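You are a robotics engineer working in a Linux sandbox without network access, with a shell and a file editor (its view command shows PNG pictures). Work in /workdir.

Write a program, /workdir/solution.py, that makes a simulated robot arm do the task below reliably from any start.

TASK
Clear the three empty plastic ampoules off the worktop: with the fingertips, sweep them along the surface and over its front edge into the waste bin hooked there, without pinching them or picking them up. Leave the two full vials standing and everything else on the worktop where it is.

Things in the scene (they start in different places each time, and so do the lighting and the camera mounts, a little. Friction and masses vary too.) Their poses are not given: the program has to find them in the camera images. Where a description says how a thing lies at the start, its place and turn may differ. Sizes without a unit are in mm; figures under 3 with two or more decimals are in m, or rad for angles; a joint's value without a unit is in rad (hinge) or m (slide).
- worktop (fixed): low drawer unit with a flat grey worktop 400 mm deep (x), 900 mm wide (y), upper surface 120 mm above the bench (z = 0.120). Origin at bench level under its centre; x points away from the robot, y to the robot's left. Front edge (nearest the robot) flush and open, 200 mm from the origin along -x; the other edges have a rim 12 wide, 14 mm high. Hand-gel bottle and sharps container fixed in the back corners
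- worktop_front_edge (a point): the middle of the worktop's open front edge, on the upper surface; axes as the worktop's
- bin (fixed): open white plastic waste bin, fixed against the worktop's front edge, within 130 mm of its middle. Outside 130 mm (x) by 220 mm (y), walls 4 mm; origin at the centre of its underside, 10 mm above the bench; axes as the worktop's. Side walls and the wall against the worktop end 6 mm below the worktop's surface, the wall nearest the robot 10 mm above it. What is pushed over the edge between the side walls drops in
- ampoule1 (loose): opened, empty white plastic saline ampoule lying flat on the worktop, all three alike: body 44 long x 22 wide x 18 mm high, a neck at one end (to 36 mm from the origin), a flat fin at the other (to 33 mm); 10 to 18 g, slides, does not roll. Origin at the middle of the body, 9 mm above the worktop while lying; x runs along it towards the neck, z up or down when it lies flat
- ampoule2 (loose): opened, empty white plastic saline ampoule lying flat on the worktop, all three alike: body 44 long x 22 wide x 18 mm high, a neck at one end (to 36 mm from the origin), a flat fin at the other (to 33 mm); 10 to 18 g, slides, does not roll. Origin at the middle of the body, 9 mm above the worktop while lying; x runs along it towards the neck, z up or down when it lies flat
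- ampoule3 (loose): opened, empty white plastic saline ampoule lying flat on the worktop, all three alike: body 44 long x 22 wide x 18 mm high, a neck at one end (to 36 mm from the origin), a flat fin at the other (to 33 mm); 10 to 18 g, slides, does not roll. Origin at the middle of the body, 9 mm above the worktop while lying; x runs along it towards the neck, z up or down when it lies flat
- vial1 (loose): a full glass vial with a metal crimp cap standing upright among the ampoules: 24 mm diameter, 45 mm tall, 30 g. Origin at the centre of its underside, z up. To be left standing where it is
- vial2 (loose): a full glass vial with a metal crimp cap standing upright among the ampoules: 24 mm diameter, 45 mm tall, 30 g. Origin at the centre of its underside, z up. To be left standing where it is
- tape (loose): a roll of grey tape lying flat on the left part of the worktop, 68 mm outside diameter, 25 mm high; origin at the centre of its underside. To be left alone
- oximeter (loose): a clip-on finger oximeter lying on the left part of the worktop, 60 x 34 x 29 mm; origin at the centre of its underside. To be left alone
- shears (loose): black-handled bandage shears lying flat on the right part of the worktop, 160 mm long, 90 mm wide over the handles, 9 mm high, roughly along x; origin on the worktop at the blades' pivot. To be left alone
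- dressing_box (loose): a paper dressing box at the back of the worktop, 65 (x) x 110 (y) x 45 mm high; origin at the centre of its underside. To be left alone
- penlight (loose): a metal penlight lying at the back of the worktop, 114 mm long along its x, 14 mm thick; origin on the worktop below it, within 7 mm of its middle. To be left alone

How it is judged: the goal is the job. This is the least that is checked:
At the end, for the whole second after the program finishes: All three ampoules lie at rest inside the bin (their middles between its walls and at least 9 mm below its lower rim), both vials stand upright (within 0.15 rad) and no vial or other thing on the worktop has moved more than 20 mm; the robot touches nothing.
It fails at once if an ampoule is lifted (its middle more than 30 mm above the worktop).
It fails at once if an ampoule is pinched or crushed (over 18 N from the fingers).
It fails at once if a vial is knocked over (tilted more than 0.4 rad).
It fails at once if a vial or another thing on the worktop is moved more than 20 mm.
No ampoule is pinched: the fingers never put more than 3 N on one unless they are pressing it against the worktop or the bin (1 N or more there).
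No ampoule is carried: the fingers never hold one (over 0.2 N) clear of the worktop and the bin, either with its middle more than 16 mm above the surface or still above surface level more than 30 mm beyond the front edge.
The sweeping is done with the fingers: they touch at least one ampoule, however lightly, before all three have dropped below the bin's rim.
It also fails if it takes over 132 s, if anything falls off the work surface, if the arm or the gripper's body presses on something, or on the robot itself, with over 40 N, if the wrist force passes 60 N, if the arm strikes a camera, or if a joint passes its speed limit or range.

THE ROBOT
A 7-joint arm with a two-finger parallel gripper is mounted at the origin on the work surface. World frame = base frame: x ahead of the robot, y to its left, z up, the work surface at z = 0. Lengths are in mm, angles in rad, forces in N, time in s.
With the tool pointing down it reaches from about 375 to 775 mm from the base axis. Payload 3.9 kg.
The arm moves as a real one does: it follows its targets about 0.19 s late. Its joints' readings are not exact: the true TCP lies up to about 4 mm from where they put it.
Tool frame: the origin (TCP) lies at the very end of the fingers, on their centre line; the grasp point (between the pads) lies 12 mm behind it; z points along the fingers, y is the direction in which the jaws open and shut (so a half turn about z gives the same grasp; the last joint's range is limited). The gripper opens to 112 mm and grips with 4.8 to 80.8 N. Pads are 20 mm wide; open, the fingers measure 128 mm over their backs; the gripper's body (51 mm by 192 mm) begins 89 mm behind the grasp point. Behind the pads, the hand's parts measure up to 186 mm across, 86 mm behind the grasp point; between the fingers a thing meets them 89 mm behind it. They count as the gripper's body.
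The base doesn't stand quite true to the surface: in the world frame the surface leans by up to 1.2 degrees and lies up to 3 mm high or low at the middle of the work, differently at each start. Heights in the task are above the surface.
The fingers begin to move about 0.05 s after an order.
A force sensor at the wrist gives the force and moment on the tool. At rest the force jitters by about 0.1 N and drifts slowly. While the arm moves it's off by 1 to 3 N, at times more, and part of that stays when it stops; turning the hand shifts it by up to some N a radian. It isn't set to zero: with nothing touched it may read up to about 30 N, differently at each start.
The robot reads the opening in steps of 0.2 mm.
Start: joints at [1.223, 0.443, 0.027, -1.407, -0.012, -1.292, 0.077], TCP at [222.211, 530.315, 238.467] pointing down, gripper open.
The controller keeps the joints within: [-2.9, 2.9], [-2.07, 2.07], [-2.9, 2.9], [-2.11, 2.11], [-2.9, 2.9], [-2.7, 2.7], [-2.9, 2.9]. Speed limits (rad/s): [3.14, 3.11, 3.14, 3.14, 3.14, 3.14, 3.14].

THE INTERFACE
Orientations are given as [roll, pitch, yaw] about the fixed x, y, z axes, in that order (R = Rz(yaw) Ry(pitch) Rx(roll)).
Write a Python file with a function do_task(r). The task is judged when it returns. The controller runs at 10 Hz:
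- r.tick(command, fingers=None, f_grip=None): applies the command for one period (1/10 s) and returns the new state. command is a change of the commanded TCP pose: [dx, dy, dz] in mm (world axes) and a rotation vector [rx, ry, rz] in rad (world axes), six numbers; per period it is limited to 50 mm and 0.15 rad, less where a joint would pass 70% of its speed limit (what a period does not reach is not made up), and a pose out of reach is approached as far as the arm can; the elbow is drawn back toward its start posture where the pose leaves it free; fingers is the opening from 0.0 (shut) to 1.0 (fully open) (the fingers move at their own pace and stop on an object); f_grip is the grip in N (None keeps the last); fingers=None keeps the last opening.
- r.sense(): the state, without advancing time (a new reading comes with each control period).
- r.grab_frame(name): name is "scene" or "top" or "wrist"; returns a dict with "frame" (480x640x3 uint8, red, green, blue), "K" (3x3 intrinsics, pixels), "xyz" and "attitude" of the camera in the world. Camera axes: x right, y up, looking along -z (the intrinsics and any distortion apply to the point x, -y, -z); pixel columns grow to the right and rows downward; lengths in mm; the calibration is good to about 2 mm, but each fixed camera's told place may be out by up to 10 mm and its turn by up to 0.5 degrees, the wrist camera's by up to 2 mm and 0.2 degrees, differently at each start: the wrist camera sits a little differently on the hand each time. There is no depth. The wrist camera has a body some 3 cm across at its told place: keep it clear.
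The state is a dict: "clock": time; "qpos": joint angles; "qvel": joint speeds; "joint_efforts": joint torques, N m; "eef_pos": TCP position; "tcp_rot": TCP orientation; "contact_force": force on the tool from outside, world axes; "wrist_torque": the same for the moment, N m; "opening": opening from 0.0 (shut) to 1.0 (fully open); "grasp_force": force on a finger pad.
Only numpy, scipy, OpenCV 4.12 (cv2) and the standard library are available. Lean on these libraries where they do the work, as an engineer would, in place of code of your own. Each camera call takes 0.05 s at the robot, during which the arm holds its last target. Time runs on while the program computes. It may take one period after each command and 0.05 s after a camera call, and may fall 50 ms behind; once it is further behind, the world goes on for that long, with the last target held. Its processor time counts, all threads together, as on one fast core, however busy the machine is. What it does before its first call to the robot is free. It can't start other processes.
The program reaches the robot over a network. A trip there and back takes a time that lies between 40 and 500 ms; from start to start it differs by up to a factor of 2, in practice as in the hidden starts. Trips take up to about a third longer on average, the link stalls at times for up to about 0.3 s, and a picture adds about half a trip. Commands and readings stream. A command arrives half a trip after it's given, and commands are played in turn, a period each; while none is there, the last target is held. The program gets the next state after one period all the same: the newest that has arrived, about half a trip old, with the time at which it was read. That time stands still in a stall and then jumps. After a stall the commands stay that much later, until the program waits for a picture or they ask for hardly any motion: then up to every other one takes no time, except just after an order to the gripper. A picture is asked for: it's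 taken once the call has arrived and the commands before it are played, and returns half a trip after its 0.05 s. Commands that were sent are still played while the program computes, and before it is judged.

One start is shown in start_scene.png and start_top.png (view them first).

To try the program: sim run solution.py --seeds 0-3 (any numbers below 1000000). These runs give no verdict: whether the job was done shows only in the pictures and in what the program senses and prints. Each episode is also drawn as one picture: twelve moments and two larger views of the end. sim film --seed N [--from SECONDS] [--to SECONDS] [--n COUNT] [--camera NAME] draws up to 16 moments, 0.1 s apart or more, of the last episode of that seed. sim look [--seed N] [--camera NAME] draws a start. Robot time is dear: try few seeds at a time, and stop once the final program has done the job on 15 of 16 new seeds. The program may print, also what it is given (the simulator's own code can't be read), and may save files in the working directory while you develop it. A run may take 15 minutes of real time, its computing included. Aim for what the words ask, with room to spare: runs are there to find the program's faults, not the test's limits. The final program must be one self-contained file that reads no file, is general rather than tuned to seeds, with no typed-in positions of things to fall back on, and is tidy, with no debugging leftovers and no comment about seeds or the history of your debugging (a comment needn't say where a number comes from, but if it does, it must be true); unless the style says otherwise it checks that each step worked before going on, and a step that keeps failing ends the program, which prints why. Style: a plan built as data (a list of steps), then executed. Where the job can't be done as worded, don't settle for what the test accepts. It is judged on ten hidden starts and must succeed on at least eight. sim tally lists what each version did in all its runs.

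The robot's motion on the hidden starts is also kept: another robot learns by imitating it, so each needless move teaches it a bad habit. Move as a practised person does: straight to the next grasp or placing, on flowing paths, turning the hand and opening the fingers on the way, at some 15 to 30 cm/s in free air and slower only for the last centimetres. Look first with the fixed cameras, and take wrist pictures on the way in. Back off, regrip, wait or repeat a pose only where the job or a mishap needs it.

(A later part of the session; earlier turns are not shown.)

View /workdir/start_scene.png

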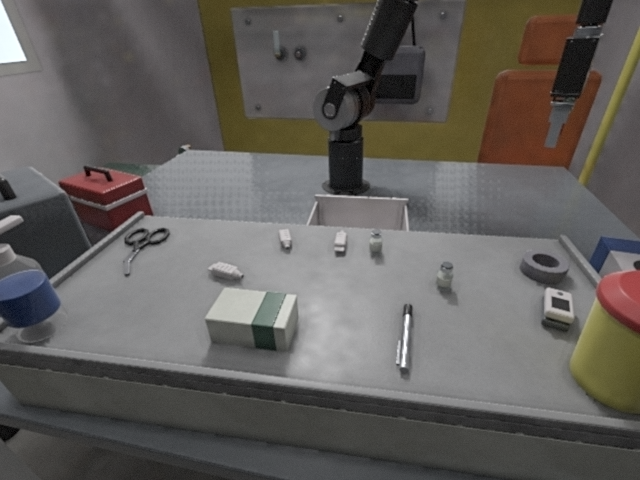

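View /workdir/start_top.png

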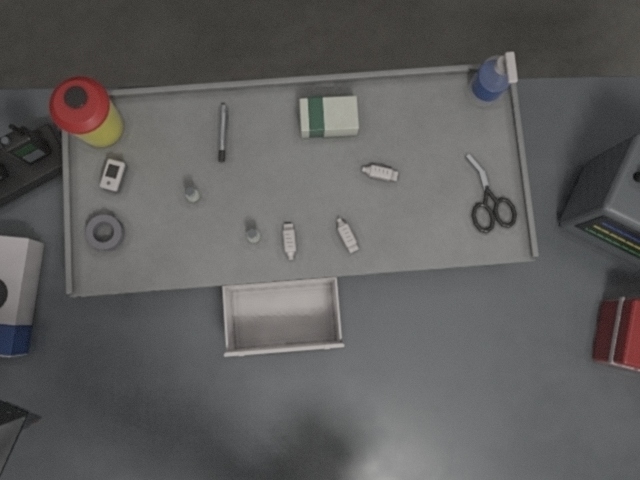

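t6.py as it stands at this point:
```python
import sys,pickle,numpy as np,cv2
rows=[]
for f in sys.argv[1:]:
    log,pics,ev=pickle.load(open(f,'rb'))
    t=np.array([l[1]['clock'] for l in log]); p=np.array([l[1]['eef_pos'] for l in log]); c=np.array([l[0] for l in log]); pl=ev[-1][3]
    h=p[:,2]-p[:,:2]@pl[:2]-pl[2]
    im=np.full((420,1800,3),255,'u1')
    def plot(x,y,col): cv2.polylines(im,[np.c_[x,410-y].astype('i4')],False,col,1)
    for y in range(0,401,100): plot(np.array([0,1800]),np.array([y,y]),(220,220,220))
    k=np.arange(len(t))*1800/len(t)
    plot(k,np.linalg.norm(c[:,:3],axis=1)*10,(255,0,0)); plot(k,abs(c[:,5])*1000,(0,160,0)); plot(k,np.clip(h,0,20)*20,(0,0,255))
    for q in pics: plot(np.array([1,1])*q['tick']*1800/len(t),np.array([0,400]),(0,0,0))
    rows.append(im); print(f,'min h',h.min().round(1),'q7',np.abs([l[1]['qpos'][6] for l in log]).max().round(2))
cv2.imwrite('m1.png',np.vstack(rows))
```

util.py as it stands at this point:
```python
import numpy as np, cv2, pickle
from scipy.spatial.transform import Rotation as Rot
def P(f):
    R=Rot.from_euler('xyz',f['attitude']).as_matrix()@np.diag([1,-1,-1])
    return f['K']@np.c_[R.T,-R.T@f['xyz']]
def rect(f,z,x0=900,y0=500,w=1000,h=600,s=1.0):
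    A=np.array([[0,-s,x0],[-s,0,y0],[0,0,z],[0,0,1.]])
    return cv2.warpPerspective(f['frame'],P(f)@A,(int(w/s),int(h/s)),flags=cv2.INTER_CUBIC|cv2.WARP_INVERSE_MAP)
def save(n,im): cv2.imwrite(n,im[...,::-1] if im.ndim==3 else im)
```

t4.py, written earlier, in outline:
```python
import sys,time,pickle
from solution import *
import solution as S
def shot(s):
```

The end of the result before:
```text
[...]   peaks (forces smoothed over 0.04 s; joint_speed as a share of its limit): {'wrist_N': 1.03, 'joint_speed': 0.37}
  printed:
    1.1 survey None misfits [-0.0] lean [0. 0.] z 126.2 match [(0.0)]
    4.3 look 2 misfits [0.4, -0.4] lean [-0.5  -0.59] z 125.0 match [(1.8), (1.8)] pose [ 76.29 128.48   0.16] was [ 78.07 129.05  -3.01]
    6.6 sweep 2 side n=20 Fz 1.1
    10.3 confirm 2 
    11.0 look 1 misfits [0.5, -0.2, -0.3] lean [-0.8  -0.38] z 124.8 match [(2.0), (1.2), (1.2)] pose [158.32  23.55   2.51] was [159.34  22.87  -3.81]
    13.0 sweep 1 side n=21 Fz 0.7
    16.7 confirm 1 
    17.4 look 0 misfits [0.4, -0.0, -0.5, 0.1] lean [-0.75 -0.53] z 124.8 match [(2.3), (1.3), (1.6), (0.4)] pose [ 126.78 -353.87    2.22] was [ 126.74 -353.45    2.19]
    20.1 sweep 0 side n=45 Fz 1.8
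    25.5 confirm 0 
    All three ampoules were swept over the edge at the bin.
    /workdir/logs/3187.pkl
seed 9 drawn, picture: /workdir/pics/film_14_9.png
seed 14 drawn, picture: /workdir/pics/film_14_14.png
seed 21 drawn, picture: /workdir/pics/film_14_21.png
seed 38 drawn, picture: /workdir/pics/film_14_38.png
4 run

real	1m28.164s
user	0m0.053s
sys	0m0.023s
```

```bash
cd /workdir; python3 t6.py logs/*.pkl; python3 - <<'E'
import cv2,numpy as np,pickle,glob
from util import P
cv2.imwrite('m3.png',np.vstack([cv2.imread('pics/film_14_%d.png'%s)[675:] for s in (9,38,14,21)]))
C=[]
for f in sorted(glob.glob('logs/*.pkl')):
    log,pics,ev=pickle.load(open(f,'rb'))
    for e in ev:
        if e[0]!='look': continue
        p=pics[e[6]-1]; im=p['frame'][...,::-1].copy()
        for v in e[5]:
            z=v@e[3][:2]+e[3][2]; a=np.linspace(0,6.3,30)
            for r,h in ((12,0),(8,45)):
                X=np.c_[v[0]+r*np.cos(a),v[1]+r*np.sin(a),a*0+z+h,a*0+1]@P(p).T
                cv2.polylines(im,[(X[:,:2]/X[:,2:]).round().astype('i4')],True,(0,255,0),1)
        C.append(im[:400])
C+=[C[0]*0]*(-len(C)%3)
cv2.imwrite('m2.png',np.vstack([np.hstack(C[i:i+3]) for i in range(0,len(C),3)]))
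E
```

View /workdir/m3.png

View /workdir/m2.png

View /workdir/m1.png

```text
logs/3187.pkl min h 3.5 q7 2.3
logs/3826.pkl min h 3.2 q7 0.97
logs/8375.pkl min h 2.6 q7 2.17
logs/9082.pkl min h 1.7 q7 2.36
```

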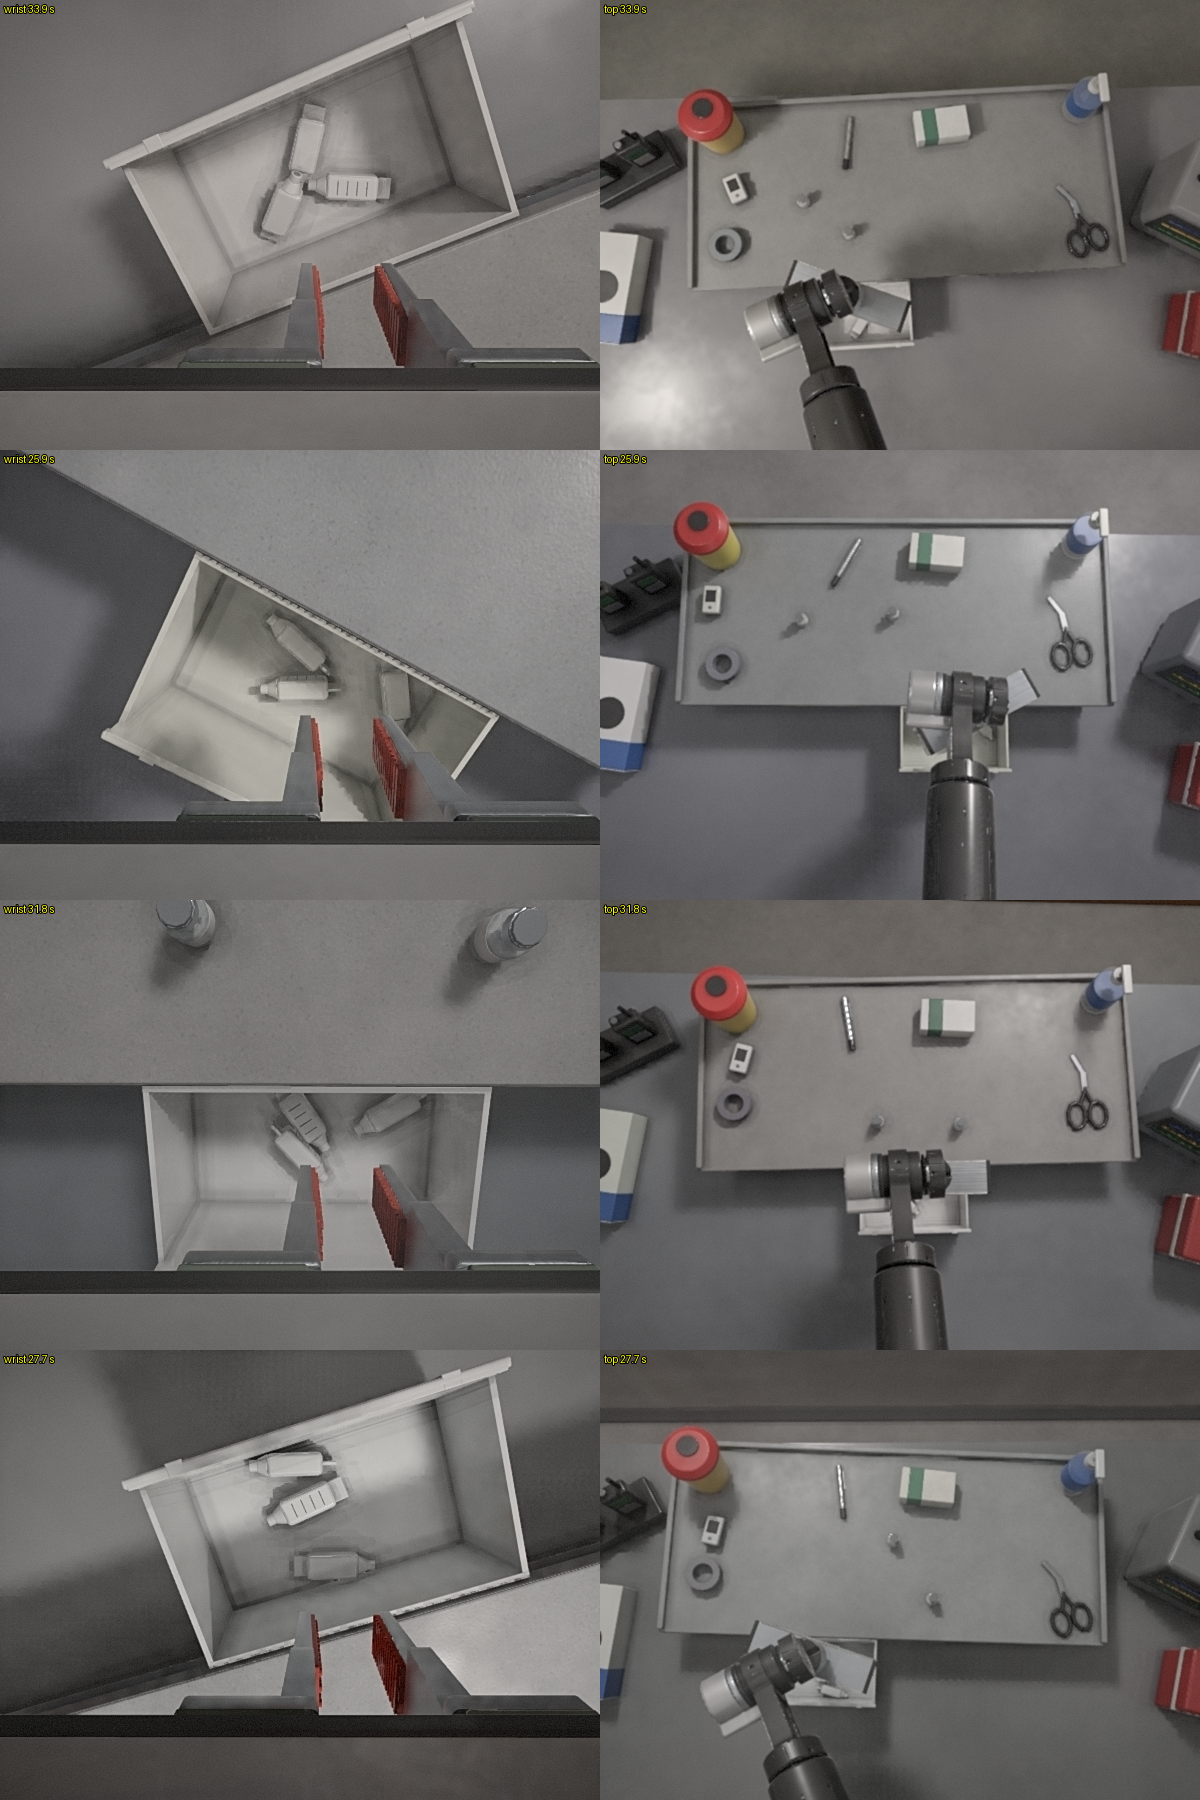

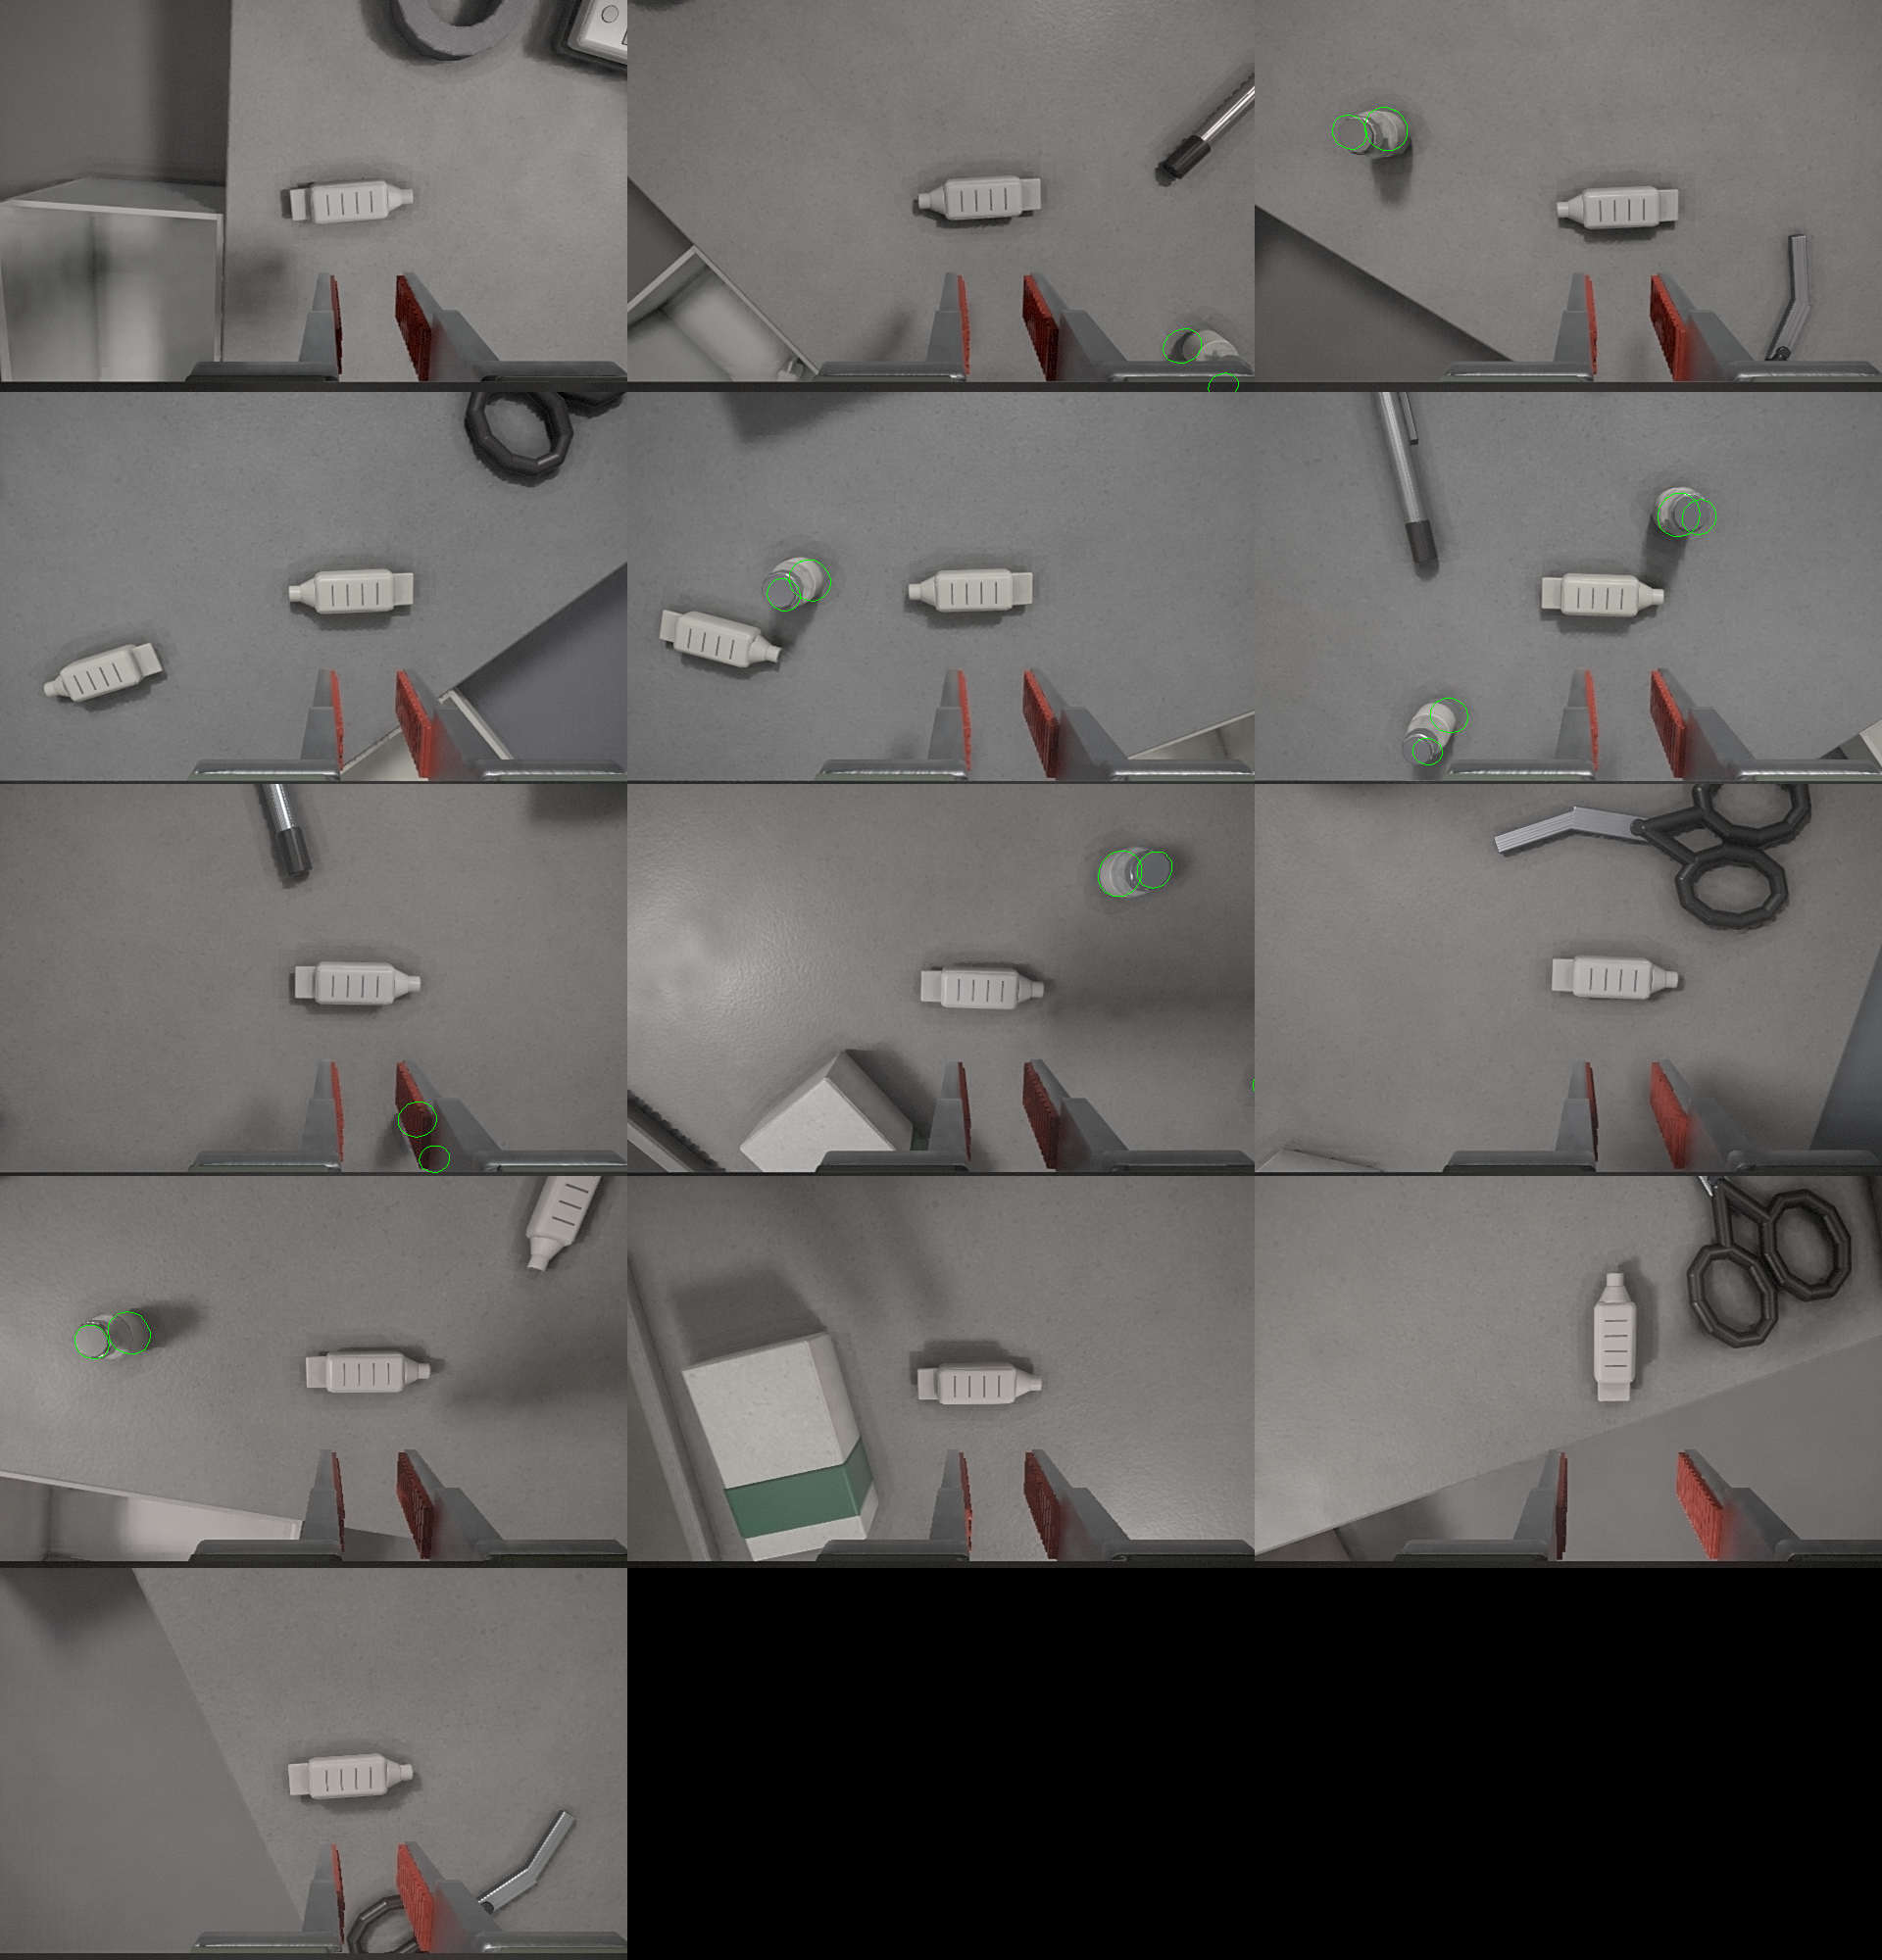

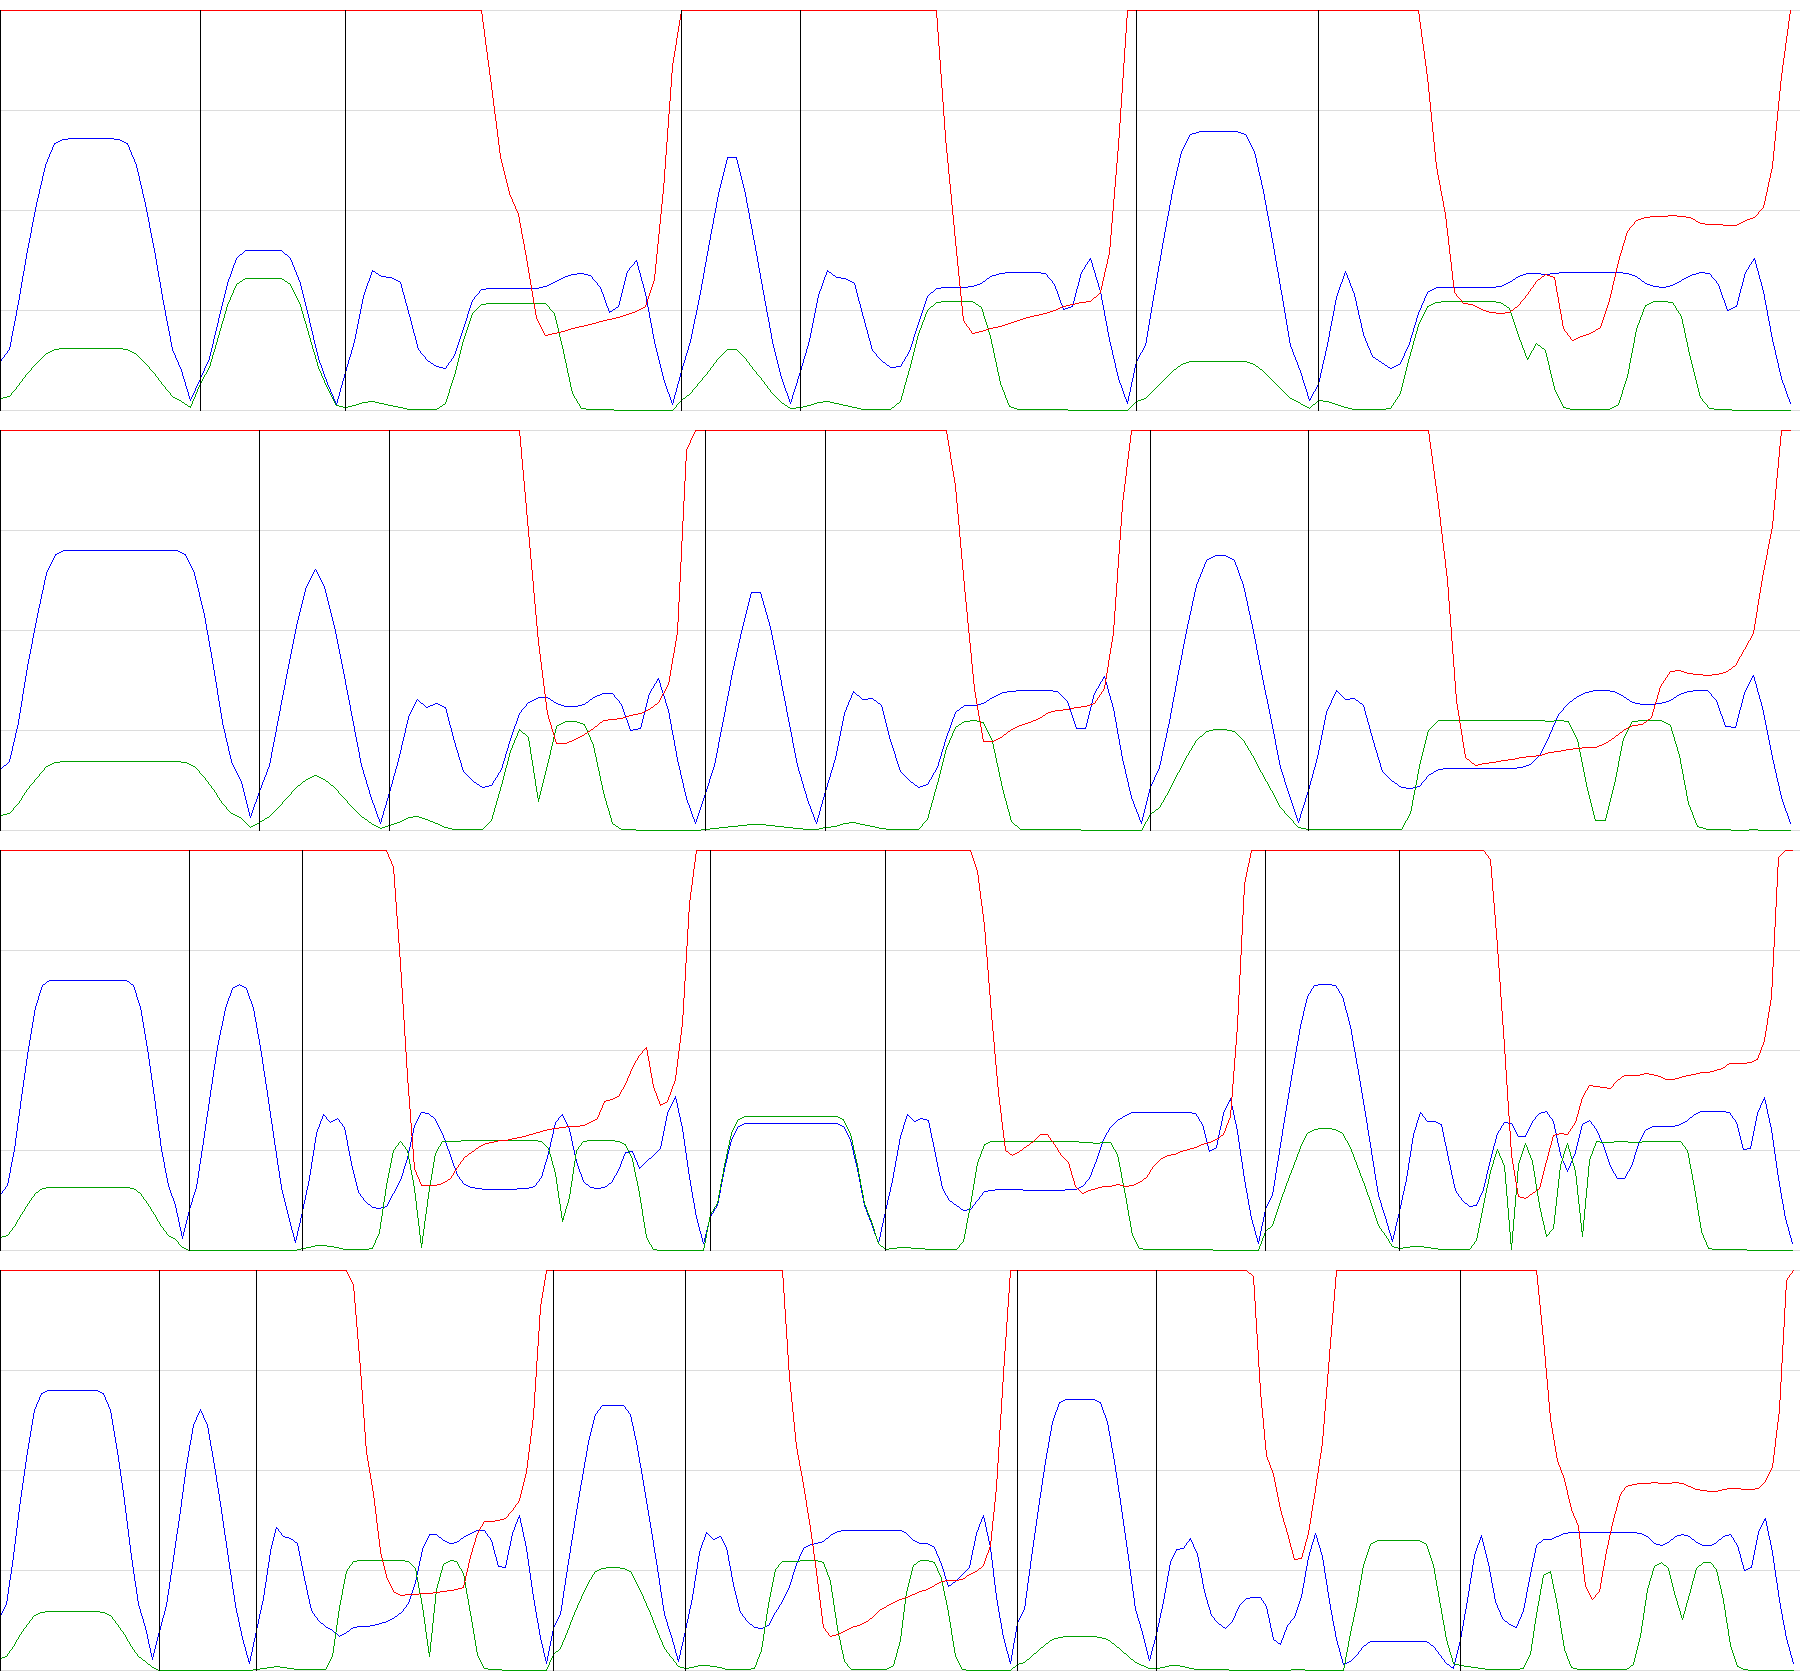

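```bash
cd /workdir; cat > t7.py <<'E'
from t4 import *
A=[];V=[]
for s in range(120):
    v=View(shot(s)); w=Worktop(v)
    for p in w.ampoules.values():
        g=v.rectify(Grid((-39.5,39.5),(-17.5,17.5),0.8,(*w.to_world(p[:2]),p[2]+w.angle)),134); A.append(np.clip((g/np.percentile(g,90)-0.6)*600,0,255))
    for p in w.vials:
        c=w.to_world(p); g=v.rectify(Grid((-24.5,24.5),(-24.5,24.5),0.5,(*c,0)),150); im=np.clip(128+300*np.log(g/np.median(g)),0,255).astype('u1'); cv2.circle(im,(49,49),30,255,1); cv2.putText(im,str(s),(0,12),0,.4,255); V.append(im)
cv2.imwrite('m1.png',np.vstack([np.hstack(A[i:i+18]) for i in range(0,360,18)]).astype('u1'))
cv2.imwrite('m2.png',np.vstack([np.hstack(V[i:i+20]) for i in range(0,240,20)]))
E
python3 t7.py; python3 - <<'E'
import cv2,numpy as np,pickle,glob
C=[pickle.load(open(f,'rb'))[1][2]['frame'][:400,:,::-1] for f in sorted(glob.glob('/workdir/logs/*.pkl'))]
cv2.imwrite('/workdir/m3.png',np.vstack([np.hstack(C[:2]),np.hstack(C[2:4])]))
E
```

View /workdir/m1.png

View /workdir/m2.png

View /workdir/m3.png

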